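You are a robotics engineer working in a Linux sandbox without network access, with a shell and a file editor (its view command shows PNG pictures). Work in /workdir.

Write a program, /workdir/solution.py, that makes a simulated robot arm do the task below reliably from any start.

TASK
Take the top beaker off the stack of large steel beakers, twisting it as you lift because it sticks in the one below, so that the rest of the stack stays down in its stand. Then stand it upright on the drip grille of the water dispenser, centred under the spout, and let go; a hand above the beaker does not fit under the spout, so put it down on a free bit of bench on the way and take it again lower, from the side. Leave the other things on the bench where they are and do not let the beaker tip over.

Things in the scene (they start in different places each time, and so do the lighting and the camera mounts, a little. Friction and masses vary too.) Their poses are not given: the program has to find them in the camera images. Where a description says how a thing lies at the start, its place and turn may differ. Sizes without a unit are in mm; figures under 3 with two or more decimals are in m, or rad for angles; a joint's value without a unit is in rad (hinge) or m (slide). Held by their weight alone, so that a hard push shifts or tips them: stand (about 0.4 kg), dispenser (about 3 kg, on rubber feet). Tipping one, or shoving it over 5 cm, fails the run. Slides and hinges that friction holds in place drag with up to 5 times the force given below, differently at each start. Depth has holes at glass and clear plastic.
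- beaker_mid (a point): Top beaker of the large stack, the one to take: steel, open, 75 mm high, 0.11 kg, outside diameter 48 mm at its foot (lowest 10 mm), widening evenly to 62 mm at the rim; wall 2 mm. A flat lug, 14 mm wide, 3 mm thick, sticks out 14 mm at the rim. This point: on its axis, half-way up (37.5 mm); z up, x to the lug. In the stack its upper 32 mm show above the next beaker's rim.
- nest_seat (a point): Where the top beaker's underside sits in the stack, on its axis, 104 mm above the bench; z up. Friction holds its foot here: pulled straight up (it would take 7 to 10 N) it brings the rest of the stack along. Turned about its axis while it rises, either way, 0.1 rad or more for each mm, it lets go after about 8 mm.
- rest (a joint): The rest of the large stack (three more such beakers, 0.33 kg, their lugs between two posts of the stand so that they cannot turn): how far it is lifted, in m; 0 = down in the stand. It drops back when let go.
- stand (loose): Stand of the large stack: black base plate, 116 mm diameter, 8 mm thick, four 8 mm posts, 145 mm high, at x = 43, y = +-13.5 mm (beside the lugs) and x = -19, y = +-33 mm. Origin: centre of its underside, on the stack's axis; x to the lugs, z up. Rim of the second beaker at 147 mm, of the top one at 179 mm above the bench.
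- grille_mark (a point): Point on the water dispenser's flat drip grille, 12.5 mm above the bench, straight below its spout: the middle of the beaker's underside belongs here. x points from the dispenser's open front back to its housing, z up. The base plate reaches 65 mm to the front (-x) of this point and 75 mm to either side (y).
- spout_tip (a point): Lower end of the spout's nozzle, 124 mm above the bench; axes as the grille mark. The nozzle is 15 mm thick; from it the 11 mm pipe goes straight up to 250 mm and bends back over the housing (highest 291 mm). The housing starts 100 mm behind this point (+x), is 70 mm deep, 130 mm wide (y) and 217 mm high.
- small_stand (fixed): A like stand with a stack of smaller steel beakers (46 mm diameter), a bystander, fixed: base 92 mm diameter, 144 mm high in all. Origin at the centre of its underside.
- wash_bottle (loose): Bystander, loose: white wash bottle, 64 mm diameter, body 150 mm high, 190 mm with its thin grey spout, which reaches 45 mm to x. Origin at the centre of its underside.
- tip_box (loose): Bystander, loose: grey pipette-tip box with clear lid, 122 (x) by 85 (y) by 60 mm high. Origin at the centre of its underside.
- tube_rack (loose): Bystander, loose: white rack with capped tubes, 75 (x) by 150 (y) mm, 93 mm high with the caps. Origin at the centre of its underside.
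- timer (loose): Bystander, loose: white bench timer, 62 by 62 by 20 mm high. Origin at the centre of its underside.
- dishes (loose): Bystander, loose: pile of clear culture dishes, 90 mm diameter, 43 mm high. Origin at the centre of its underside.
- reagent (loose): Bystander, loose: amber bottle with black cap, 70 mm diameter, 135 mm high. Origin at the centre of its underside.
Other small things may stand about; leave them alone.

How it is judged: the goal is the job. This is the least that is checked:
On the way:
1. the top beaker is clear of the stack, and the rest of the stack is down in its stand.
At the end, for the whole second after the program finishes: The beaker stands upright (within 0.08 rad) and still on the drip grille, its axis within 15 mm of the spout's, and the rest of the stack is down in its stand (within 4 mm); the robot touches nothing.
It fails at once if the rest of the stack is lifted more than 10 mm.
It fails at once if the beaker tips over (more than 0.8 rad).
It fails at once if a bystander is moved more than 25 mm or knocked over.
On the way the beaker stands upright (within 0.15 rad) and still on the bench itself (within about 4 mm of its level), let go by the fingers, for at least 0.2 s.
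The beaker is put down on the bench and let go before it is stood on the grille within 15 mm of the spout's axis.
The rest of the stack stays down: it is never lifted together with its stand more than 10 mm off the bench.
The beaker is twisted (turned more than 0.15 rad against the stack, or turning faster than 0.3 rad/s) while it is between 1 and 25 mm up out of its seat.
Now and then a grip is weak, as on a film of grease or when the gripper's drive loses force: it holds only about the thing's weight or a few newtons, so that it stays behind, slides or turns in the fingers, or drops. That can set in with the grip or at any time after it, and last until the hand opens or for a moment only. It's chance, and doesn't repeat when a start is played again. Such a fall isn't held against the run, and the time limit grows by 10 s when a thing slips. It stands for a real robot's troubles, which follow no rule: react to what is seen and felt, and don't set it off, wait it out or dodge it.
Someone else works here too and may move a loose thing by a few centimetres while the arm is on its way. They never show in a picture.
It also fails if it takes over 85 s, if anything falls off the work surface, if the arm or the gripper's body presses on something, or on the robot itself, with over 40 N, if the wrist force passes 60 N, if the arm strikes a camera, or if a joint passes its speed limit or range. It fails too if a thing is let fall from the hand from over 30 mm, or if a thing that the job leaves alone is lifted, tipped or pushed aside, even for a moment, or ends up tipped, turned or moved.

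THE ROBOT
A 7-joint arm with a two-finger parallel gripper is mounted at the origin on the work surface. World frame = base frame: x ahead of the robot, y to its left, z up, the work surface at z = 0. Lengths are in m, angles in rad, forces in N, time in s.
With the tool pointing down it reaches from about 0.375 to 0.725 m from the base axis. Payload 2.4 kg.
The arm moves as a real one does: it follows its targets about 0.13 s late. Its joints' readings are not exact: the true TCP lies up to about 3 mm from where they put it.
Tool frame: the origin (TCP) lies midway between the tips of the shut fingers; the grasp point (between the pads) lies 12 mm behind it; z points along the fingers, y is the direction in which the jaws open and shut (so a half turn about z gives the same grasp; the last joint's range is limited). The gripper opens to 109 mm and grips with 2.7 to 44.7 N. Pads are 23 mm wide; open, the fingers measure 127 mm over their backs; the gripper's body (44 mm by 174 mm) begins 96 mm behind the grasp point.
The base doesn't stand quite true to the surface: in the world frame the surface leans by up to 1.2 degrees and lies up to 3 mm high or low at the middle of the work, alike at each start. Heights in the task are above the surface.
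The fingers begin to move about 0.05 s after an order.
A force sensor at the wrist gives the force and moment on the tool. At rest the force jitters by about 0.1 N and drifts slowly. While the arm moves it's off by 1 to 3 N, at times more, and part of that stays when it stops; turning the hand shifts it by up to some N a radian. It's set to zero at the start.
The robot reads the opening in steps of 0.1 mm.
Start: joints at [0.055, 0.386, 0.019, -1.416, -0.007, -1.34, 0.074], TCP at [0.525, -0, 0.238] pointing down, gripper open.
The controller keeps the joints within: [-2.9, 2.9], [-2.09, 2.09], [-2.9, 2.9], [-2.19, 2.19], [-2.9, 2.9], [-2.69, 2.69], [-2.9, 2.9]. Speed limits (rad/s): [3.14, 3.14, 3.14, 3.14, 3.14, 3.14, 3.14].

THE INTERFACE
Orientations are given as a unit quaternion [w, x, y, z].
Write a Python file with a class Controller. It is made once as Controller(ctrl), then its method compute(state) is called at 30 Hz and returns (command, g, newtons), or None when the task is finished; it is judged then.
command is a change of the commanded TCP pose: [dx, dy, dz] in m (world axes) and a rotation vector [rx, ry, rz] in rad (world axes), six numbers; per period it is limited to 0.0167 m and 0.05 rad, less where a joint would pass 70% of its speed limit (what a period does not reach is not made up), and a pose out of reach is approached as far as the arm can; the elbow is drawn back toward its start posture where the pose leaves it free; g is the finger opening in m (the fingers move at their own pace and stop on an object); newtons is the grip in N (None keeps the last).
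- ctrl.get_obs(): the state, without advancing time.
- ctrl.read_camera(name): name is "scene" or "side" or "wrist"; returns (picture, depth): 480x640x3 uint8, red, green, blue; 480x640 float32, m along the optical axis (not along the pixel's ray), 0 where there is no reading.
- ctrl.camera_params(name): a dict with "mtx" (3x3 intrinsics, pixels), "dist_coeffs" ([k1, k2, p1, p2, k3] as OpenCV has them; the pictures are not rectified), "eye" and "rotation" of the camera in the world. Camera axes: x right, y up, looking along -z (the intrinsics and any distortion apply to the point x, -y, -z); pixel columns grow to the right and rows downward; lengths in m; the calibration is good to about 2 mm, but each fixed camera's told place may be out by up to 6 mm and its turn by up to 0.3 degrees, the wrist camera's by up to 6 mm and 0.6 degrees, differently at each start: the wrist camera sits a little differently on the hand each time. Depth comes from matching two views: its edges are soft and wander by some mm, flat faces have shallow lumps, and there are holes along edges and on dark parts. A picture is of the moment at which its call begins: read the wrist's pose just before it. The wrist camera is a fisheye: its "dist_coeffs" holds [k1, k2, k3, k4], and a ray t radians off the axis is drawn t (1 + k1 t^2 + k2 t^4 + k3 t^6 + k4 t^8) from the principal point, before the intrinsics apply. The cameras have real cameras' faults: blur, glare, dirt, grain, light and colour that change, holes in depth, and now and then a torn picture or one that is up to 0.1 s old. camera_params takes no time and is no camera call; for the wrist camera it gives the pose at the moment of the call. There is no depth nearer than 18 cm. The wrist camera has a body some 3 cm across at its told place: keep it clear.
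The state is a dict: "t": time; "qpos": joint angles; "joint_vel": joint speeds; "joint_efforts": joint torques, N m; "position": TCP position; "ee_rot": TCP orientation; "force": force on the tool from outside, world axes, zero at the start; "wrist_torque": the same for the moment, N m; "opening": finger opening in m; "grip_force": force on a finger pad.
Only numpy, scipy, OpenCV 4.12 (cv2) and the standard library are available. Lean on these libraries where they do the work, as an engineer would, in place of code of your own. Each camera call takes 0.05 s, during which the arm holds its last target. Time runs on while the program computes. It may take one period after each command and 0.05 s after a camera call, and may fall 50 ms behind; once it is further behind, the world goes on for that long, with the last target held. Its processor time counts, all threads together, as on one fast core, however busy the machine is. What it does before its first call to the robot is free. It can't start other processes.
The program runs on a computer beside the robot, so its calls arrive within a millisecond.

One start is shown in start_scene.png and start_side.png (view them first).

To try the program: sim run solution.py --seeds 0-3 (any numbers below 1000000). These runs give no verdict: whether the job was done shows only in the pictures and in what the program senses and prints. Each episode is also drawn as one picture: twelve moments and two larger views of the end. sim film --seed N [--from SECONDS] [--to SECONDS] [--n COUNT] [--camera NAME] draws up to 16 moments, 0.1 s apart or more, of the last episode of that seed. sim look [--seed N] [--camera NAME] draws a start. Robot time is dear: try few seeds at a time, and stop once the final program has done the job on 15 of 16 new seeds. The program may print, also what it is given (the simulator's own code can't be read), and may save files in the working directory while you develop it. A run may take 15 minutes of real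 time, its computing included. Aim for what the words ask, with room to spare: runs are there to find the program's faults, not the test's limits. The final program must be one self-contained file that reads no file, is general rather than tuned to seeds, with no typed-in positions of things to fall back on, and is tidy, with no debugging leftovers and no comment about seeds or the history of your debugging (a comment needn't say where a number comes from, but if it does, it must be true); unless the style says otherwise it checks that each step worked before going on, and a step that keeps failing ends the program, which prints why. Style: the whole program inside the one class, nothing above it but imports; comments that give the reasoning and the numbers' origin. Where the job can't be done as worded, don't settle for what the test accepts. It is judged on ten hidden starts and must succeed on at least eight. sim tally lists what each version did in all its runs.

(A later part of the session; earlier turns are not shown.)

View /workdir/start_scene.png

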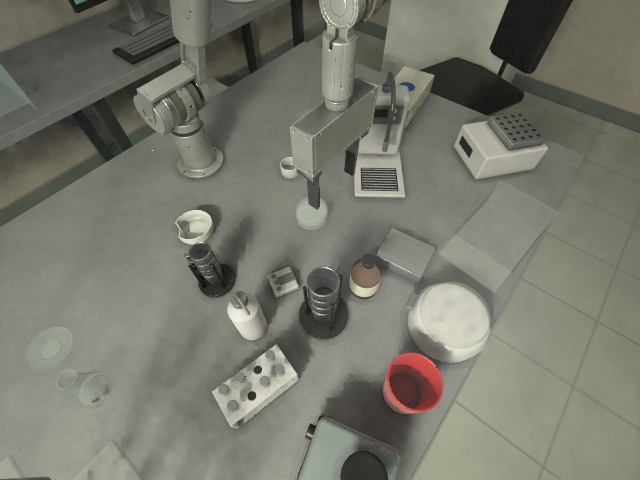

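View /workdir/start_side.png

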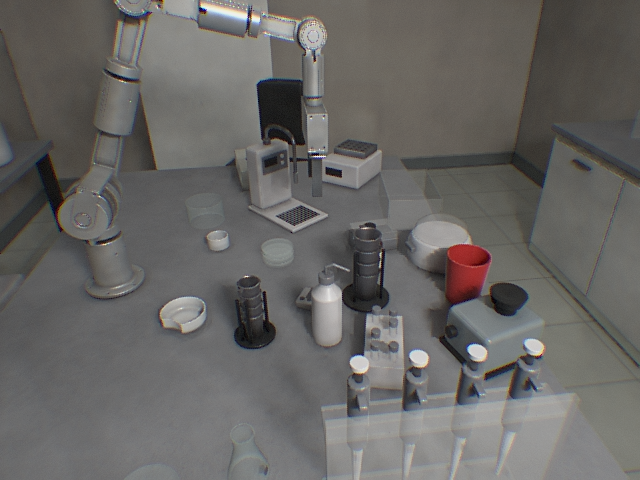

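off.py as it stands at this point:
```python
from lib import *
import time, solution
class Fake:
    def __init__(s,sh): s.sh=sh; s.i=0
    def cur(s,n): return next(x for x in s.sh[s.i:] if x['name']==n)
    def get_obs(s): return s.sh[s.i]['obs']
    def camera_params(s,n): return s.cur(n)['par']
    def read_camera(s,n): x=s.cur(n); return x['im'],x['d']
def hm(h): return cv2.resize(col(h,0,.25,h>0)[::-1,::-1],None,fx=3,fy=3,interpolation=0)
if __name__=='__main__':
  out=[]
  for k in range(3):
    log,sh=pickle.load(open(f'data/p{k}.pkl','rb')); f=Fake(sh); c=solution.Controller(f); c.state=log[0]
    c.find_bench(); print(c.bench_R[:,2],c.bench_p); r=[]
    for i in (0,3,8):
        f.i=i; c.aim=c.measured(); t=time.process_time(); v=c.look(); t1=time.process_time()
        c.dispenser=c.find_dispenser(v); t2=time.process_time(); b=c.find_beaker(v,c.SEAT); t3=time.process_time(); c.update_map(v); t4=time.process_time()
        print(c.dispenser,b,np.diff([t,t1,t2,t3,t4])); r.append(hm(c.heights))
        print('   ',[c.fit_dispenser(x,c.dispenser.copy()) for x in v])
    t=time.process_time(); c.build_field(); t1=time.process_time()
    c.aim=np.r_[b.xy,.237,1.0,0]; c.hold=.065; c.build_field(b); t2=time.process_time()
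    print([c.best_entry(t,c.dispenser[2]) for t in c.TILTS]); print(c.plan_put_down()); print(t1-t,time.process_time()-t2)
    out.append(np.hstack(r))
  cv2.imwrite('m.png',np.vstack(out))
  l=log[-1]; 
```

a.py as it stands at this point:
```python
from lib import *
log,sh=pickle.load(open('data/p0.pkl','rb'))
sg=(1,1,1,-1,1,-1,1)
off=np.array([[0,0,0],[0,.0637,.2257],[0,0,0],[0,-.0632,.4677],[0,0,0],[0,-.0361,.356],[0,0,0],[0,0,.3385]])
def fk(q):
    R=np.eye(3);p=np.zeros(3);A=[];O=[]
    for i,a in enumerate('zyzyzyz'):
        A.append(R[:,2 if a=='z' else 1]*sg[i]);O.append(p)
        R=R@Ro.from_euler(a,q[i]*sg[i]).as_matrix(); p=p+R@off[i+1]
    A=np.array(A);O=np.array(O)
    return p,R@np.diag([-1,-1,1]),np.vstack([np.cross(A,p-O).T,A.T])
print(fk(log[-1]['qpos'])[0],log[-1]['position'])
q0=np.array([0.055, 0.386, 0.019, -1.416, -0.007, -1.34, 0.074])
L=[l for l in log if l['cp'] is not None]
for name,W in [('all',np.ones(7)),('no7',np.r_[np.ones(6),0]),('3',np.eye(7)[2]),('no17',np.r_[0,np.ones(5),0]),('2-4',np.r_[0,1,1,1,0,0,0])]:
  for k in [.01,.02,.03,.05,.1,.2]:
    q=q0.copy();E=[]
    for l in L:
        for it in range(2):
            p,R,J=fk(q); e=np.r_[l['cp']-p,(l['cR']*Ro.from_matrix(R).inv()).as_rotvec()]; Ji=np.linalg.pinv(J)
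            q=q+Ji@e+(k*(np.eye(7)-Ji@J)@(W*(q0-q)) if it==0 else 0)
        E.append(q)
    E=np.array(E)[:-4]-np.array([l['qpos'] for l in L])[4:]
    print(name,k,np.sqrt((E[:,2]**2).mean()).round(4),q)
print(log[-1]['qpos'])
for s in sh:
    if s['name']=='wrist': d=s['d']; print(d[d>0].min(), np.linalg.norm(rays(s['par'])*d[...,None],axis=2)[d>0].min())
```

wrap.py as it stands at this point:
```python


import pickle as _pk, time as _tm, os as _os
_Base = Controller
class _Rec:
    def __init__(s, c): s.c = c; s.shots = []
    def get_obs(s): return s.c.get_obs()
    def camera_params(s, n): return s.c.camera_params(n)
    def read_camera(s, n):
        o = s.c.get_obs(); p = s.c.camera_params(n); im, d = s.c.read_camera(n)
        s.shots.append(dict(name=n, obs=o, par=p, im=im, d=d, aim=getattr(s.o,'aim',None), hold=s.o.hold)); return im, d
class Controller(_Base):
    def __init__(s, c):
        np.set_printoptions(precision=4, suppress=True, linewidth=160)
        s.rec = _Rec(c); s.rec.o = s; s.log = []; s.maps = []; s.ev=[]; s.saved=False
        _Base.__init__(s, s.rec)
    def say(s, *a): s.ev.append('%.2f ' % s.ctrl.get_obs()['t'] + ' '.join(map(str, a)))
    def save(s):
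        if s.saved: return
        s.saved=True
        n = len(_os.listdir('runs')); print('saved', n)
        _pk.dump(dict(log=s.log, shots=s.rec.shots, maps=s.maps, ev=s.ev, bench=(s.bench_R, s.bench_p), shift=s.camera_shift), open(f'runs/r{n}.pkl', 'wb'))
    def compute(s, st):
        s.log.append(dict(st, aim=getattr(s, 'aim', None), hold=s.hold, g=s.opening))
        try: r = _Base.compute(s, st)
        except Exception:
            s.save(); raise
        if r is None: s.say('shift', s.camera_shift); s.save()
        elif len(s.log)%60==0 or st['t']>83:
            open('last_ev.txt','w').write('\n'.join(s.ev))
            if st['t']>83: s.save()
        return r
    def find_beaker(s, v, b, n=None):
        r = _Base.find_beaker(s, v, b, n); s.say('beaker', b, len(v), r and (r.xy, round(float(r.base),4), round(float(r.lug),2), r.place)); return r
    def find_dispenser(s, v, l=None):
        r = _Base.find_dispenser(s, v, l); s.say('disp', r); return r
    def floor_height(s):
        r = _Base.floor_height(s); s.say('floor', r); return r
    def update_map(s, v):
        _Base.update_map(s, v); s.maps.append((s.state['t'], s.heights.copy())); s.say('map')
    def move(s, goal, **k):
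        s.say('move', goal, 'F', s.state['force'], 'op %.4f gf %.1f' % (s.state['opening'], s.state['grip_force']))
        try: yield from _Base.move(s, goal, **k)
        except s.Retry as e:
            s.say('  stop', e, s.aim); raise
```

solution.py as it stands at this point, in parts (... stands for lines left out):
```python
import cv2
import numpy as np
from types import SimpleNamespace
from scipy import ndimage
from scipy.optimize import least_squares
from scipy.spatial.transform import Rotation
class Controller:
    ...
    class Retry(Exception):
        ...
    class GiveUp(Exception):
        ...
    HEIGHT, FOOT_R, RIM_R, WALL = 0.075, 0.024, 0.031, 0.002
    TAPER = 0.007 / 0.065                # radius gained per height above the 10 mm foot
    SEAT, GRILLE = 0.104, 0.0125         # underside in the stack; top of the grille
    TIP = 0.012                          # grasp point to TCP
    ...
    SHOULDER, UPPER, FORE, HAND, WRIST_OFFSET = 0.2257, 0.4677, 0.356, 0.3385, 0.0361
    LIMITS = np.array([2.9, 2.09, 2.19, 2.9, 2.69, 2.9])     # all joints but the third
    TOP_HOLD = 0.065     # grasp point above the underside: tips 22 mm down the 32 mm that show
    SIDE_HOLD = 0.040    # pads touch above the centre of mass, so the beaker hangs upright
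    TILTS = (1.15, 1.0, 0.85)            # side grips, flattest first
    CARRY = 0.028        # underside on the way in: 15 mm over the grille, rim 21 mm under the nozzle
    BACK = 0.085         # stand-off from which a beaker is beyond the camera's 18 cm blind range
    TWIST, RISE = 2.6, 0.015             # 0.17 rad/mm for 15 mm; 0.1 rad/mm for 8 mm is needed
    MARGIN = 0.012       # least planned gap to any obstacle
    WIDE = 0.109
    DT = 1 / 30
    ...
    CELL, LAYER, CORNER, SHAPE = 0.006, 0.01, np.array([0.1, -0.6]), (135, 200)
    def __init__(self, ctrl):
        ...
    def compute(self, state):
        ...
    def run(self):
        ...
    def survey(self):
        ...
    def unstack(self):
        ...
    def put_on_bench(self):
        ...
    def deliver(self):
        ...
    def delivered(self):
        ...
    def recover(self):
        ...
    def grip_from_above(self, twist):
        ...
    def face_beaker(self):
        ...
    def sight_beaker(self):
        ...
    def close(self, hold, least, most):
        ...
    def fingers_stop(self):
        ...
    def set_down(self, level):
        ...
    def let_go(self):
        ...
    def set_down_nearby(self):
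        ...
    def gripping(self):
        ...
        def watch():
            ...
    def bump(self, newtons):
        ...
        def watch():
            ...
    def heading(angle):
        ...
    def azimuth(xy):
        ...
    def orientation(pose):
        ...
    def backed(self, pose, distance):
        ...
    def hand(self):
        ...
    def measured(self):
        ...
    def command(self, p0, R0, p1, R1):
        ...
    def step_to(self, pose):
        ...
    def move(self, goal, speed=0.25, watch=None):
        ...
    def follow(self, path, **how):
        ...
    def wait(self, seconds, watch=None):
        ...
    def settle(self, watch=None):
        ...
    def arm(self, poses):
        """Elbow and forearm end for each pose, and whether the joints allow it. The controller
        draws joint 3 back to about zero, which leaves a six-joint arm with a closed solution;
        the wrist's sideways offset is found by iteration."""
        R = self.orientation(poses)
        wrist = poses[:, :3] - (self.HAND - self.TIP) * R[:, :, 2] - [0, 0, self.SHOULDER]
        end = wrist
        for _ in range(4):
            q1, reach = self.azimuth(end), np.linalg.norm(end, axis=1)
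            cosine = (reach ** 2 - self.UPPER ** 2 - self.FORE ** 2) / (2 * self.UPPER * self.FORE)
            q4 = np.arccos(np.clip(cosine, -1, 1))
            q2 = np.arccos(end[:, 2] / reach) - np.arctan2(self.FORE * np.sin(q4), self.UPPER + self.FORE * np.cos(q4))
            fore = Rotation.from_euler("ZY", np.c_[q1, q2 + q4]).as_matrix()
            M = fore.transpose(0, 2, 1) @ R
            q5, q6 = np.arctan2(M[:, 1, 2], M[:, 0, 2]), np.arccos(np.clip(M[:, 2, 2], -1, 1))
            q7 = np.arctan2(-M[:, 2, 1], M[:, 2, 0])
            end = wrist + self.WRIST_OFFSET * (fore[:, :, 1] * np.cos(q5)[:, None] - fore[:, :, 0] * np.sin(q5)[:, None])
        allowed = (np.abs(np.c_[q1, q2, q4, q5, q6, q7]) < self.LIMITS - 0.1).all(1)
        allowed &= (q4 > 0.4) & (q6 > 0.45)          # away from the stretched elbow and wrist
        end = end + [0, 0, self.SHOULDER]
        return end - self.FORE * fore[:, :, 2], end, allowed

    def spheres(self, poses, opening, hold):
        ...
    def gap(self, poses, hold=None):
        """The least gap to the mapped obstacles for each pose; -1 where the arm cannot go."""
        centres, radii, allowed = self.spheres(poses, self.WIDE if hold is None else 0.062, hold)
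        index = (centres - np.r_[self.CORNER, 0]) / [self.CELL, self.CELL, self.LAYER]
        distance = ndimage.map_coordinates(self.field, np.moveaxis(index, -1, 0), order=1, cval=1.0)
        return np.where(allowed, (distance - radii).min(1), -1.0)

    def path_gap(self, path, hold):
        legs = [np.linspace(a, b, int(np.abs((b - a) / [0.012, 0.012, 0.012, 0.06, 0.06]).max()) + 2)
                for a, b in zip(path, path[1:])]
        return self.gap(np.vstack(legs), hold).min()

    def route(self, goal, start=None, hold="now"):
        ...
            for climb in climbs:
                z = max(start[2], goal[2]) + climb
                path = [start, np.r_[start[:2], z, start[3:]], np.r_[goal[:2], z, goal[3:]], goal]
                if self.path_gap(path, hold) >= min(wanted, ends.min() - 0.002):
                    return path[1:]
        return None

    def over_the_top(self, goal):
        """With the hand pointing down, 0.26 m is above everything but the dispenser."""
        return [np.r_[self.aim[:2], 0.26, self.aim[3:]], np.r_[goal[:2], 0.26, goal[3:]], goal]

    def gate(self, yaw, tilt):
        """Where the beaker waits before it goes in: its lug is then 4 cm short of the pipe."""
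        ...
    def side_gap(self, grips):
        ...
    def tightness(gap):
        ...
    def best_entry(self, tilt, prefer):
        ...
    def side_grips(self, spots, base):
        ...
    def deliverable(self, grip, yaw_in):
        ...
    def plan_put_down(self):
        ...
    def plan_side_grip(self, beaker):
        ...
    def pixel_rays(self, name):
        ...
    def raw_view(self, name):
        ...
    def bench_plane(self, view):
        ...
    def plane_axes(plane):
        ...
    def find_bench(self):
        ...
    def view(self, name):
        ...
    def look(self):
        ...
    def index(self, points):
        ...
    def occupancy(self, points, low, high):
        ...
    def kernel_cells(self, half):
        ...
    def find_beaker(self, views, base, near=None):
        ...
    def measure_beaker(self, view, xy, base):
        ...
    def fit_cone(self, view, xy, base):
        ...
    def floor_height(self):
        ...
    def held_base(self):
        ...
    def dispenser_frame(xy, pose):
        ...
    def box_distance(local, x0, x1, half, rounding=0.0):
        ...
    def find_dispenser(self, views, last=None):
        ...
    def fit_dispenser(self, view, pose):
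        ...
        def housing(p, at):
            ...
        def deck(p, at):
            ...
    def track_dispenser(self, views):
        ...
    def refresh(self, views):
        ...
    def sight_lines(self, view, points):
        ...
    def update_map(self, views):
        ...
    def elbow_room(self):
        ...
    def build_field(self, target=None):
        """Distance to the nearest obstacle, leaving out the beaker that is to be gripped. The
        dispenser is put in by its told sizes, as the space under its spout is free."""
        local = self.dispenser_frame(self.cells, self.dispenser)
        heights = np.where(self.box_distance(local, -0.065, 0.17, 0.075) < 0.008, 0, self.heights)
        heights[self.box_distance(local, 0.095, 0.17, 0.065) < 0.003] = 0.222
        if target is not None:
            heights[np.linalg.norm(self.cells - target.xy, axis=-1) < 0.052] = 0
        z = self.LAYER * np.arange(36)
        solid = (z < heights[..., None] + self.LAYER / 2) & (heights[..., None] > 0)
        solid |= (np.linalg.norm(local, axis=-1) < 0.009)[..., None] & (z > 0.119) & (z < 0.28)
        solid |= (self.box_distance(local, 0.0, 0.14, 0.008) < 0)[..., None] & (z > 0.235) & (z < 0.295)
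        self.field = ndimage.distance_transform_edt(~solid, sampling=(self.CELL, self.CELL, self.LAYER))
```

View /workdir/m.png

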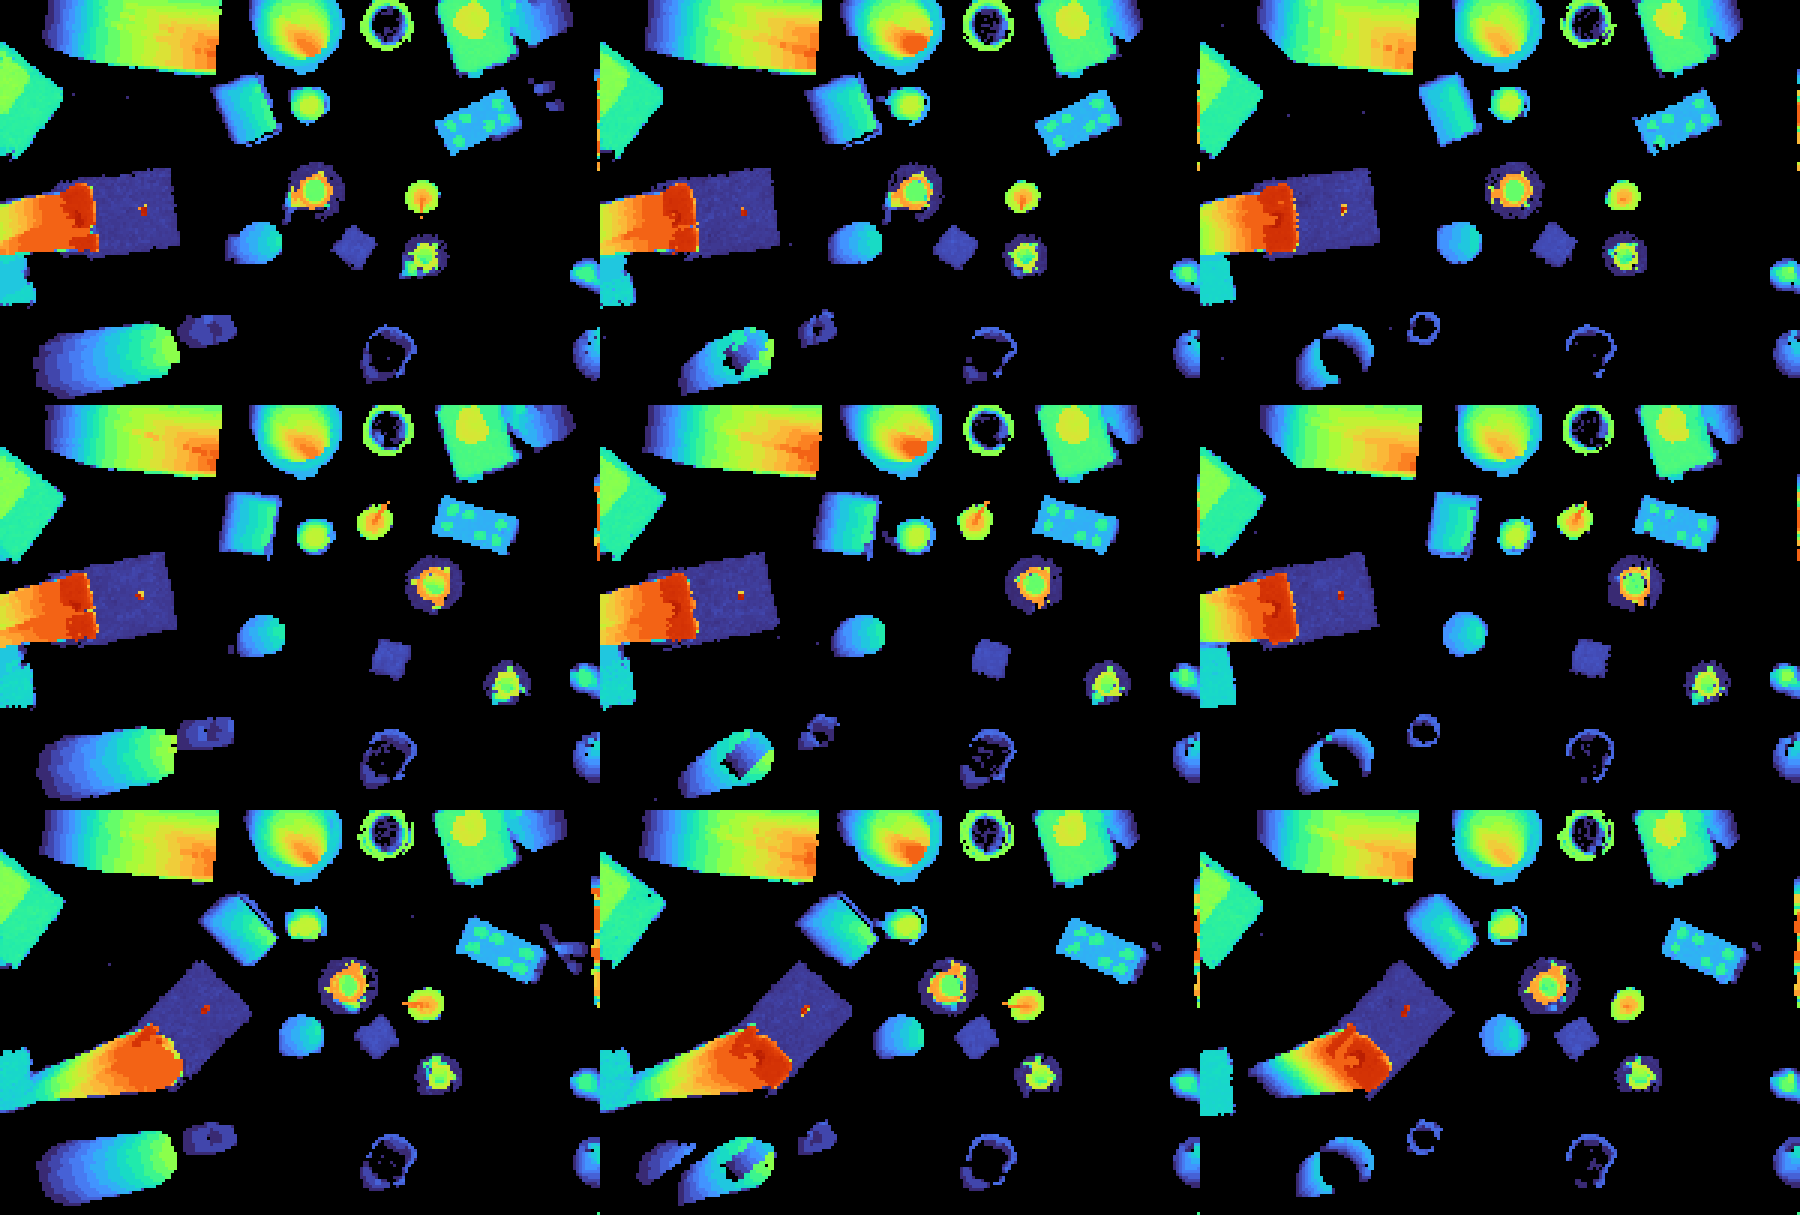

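```bash
cd /workdir; python3 - <<'E'
s=open('solution.py').read()
a=s.index("    def path_gap"); b=s.index("    def over_the_top")
s=s[:a]+'''    def leg_gap(self, start, goal, hold):
        count = int(np.abs((goal - start) / [0.012, 0.012, 0.012, 0.06, 0.06]).max()) + 2
        return self.gap(np.linspace(start, goal, count), hold).min()

    def route(self, goal, start=None, hold=None):
        """The lowest up-across-down path that keeps its distance, or None."""
        start = self.aim if start is None else start
        hold = hold or self.hold
        first, last = self.gap(np.array([start, goal]), hold) - 0.003
        if last < 0:
            return None
        # Ask for a generous gap first; an end that is already tighter excuses that much.
        for wanted, highest in ((0.025, 0.09), (self.MARGIN, 0.25)):
            needs = np.minimum(wanted, [first, max(min(first, last), 0.008), last])
            for climb in np.arange(0, highest, 0.02):
                z = max(start[2], goal[2]) + climb
                path = [start, np.r_[start[:2], z, start[3:]], np.r_[goal[:2], z, goal[3:]], goal]
                if all(self.leg_gap(path[i], path[i + 1], hold) >= needs[i] for i in (1, 0, 2)):
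                    return path[1:]
        return None

'''+s[b:]
s=s.replace('''        self.field = ndimage''','''        # The wash bottle's spout is too thin to show in every view: keep its 45 mm reach free.
        caps = ndimage.binary_opening((heights > 0.162) & (heights < 0.195), np.ones((2, 2)))
        solid |= (ndimage.distance_transform_edt(~caps) * self.CELL < 0.036)[..., None] & (z > 0.165) & (z < 0.195)
        self.field = ndimage''')
open('solution.py','w').write(s)
E
cat > a.py <<'E'
from off import *
log,sh=pickle.load(open(f'data/p0.pkl','rb')); f=Fake(sh); c=solution.Controller(f)
import inspect,textwrap
src=textwrap.dedent(inspect.getsource(c.arm)).replace("return end -","print(q1,q2,q4,q5,q6,q7); return end -"); exec(src)
p=np.array([[0.42,0.12,0.30,1.57,.8]]); p=c.backed(p,.012); arm(c,p); print(log[-1]['qpos'])
E
python3 a.py; cat solution.py wrap.py > dev.py; sim run dev.py --seeds 0
cat > ev.py <<'E'
import pickle,sys
for n in sys.argv[1:]: print('==',n); print('\n'.join(pickle.load(open(f'runs/r{n}.pkl','rb'))['ev']).replace('array',''))
E
python3 ev.py 0
```

```text
seed 0: stopped at 36.28 s: the program stopped with an error, or used up its computing time (36.28 s, 1.51 s of it while the program computed)
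  peaks (forces smoothed over 0.04 s; joint_speed as a share of its limit): {'wrist_N': 8.64, 'joint_speed': 0.5}
  printed:
    Traceback (most recent call last):
      File "/workdir/dev.py", line 952, in compute
        if r is None: s.say('shift', s.camera_shift); s.save()
                                                      ~~~~~~^^
      File "/workdir/dev.py", line 946, in save
        _pk.dump(dict(log=s.log, shots=s.rec.shots, maps=s.maps, ev=s.ev, bench=(s.bench_R, s.bench_p), shift=s.camera_shift), open(f'runs/r{n}.pkl', 'wb'))
        ~~~~~~~~^^^^^^^^^^^^^^^^^^^^^^^^^^^^^^^^^^^^^^^^^^^^^^^^^^^^^^^^^^^^^^^^^^^^^^^^^^^^^^^^^^^^^^^^^^^^^^^^^^^^^^^^^^^^^^^^^^^^^^^^^^^^^^^^^^^^^^^^^^^^
    OSError: [Errno 27] File too large
    Done: the beaker stands on the grille, 2.7 mm from the spout's axis
    saved 0
seed 0 drawn, picture: /workdir/pics/film_4_0.png
1 run
== 0
Traceback (most recent call last):
  File "/workdir/a.py", line 5, in <module>
    p=np.array([[0.42,0.12,0.30,1.57,.8]]); p=c.backed(p,.012); arm(c,p); print(log[-1]['qpos'])
                                                                ~~~^^^^^
  File "<string>", line 13, in arm
NameError: name 'Rotation' is not defined. Did you mean: 'solution'?
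Traceback (most recent call last):
  File "/workdir/ev.py", line 2, in <module>
    for n in sys.argv[1:]: print('==',n); print('\n'.join(pickle.load(open(f'runs/r{n}.pkl','rb'))['ev']).replace('array',''))
                                                          ~~~~~~~~~~~^^^^^^^^^^^^^^^^^^^^^^^^^^^^^
_pickle.UnpicklingError: pickle data was truncated
```

```bash
cd /workdir; ls -la runs; rm runs/*; python3 - <<'E'
s=open('wrap.py').read()
s=s.replace("""        _pk.dump(dict(log=s.log, shots=s.rec.shots, maps=s.maps, ev=s.ev, bench=(s.bench_R, s.bench_p), shift=s.camera_shift), open(f'runs/r{n}.pkl', 'wb'))""",
"""        _pk.dump(dict(log=s.log, maps=s.maps, ev=s.ev, bench=(s.bench_R, s.bench_p), shift=s.camera_shift), open(f'runs/r{n}.pkl', 'wb'))
        for i in range(0,len(s.rec.shots),10): _pk.dump(s.rec.shots[i:i+10], open(f'shots/s{n}_{i:03d}.pkl','wb'))""")
s=s.replace("im=im, d=d,","im=im if n=='wrist' else None, d=(np.minimum(d,6)*1e4).astype(np.uint16),")
open('wrap.py','w').write(s)
E
mkdir -p shots; df -h . | tail -1; cat last_ev.txt | sed s/array//g; sed -i 's/^import inspect/Rotation=Ro\nimport inspect/' a.py; python3 a.py
```

View /workdir/pics/film_4_0.png

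```text
total 65544
drwxr-xr-x 2 agent agent     4096 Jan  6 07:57 .
drwxr-xr-x 5 agent agent     4096 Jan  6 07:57 ..
-rw-r--r-- 1 agent agent 67108864 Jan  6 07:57 r0.pkl
/dev/vda        252G  1.8G   80G   3% /
0.76 disp [0.4807 0.3138 1.7242]
0.76 beaker 0.104 3 (([ 0.5219, -0.0325]), 0.104, 1.74, 'stack')
0.82 map
0.82 move [0.5113 0.1161 0.29   1.3234 0.    ] F [0.0083 0.0554 0.0814] op 0.1089 gf 0.0
2.61 map
2.61 move [ 0.5219 -0.0325  0.24    1.1378  0.    ] F [-6.0243 -2.6845 -0.3458] op 0.1089 gf 0.0
3.99 map
3.99 beaker 0.104 3 (([ 0.5268, -0.0321]), 0.104, 1.74, 'stack')
3.99 move [ 0.5268 -0.0321  0.24   -1.2609  0.    ] F [-5.5095 -2.092  -0.071 ] op 0.1089 gf 0.0
6.61 map
6.61 beaker 0.104 3 (([ 0.519 , -0.0275]), 0.104, 1.75, 'stack')
6.61 move [ 0.519  -0.0275  0.211  -1.3898  0.    ] F [ 4.0882 -4.4212 -0.1975] op 0.1089 gf 0.0
7.72 beaker 0.104 1 (([ 0.5239, -0.0283]), 0.104, 1.75, 'stack')
7.72 move [ 0.5239 -0.0283  0.169  -1.3898  0.    ] F [ 4.404  -4.9394 -0.2299] op 0.0950 gf 0.0
9.79 floor -0.0635583360349199
9.79 move [ 0.5239 -0.0283  0.184   1.2102  0.    ] F [ 4.6169 -5.2326 -0.3324] op 0.0607 gf 40.0
12.44 floor -0.06586877542255316
12.44 move [ 0.5239 -0.0283  0.237   1.2102  0.    ] F [-6.1158 -2.1798 -1.3134] op 0.0607 gf 40.0
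13.62 disp [0.4826 0.3185 1.7226]
13.72 map
13.88 floor -0.06541332745780948
13.94 move [ 0.5239 -0.0283  0.237   1.2102  0.    ] F [-6.2209 -2.1895 -1.2219] op 0.0607 gf 40.0
13.94 move [0.334  0.282  0.237  2.2226 0.    ] F [-6.2209 -2.1895 -1.2219] op 0.0607 gf 40.0
16.07 move [0.334  0.282  0.105  2.2226 0.    ] F [-5.2334 -6.7555 -1.1069] op 0.0607 gf 40.0
17.39 disp [0.4866 0.3192 1.728 ]
17.50 map
17.61 move [0.334  0.282  0.075  2.2226 0.    ] F [-5.8816 -7.5888 -1.1837] op 0.0607 gf 40.0
18.61 move [0.334  0.282  0.057  2.2226 0.    ] F [-5.8685 -7.523  -1.0295] op 0.0607 gf 40.0
19.88   stop the hand touched something [0.334  0.282  0.065  2.2226 0.    ]
20.88 move [0.334  0.282  0.115  2.2226 0.    ] F [-5.5273 -7.6503 -0.0278] op 0.0950 gf 0.0
21.69 move [0.334  0.282  0.115  2.2226 0.    ] F [-5.8548 -7.2472 -0.0233] op 0.0950 gf 0.0
21.69 move [0.3656 0.2178 0.115  2.028  1.    ] F [-5.8548 -7.2472 -0.0233] op 0.0950 gf 0.0
22.79 move [0.3656 0.2178 0.115  2.028  1.    ] F [-5.8593 -6.6999  0.4126] op 0.1089 gf 0.0
22.79 move [0.3656 0.2178 0.0859 2.028  1.    ] F [-5.8593 -6.6999  0.4126] op 0.1089 gf 0.0
23.91 beaker 0.0 1 (([0.3295, 0.2824]), 0.0, -0.98, 'bench')
23.91 move [0.3295 0.2824 0.04   2.028  1.    ] F [-6.2734 -6.6759  1.0454] op 0.1089 gf 0.0
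26.38 move [0.3295 0.2824 0.068  2.028  1.    ] F [-6.5288 -6.6832  1.0397] op 0.0567 gf 39.3
27.18 move [0.3295 0.2824 0.068  2.028  1.    ] F [-6.2553 -6.3878  0.1142] op 0.0567 gf 39.3
27.18 move [0.465  0.2319 0.068  1.328  1.    ] F [-6.2553 -6.3878  0.1142] op 0.0567 gf 39.3
28.44 move [0.465  0.2319 0.068  1.328  1.    ] F [-6.5551 -3.3363 -0.438 ] op 0.0567 gf 39.3
28.89 disp [0.4829 0.3174 1.7249]
29.02 map
29.11 move [0.4829 0.3174 0.068  1.328  1.    ] F [-5.7931 -2.5001 -0.2562] op 0.0567 gf 39.4
31.29 disp [0.4837 0.3174 1.726 ]
31.29 move [0.4829 0.3174 0.0625 1.328  1.    ] F [-5.8952 -2.9048  0.0492] op 0.0567 gf 39.3
31.99 move [0.4829 0.3174 0.0445 1.328  1.    ] F [-5.6725 -2.9242  0.0198] op 0.0567 gf 39.3
33.36   stop the hand touched something [0.4829 0.3174 0.0513 1.328  1.    ]
34.49 move [0.4657 0.248  0.0973 1.328  1.    ] F [-5.7047 -2.9552  1.1763] op 0.1089 gf 0.0[-0.2258] [0.238] [1.6782] [0.778] [1.4854] [-1.9721]
[-0.2503  0.2319  0.0303 -1.6798  0.7709 -1.4853 -1.968 ]
```

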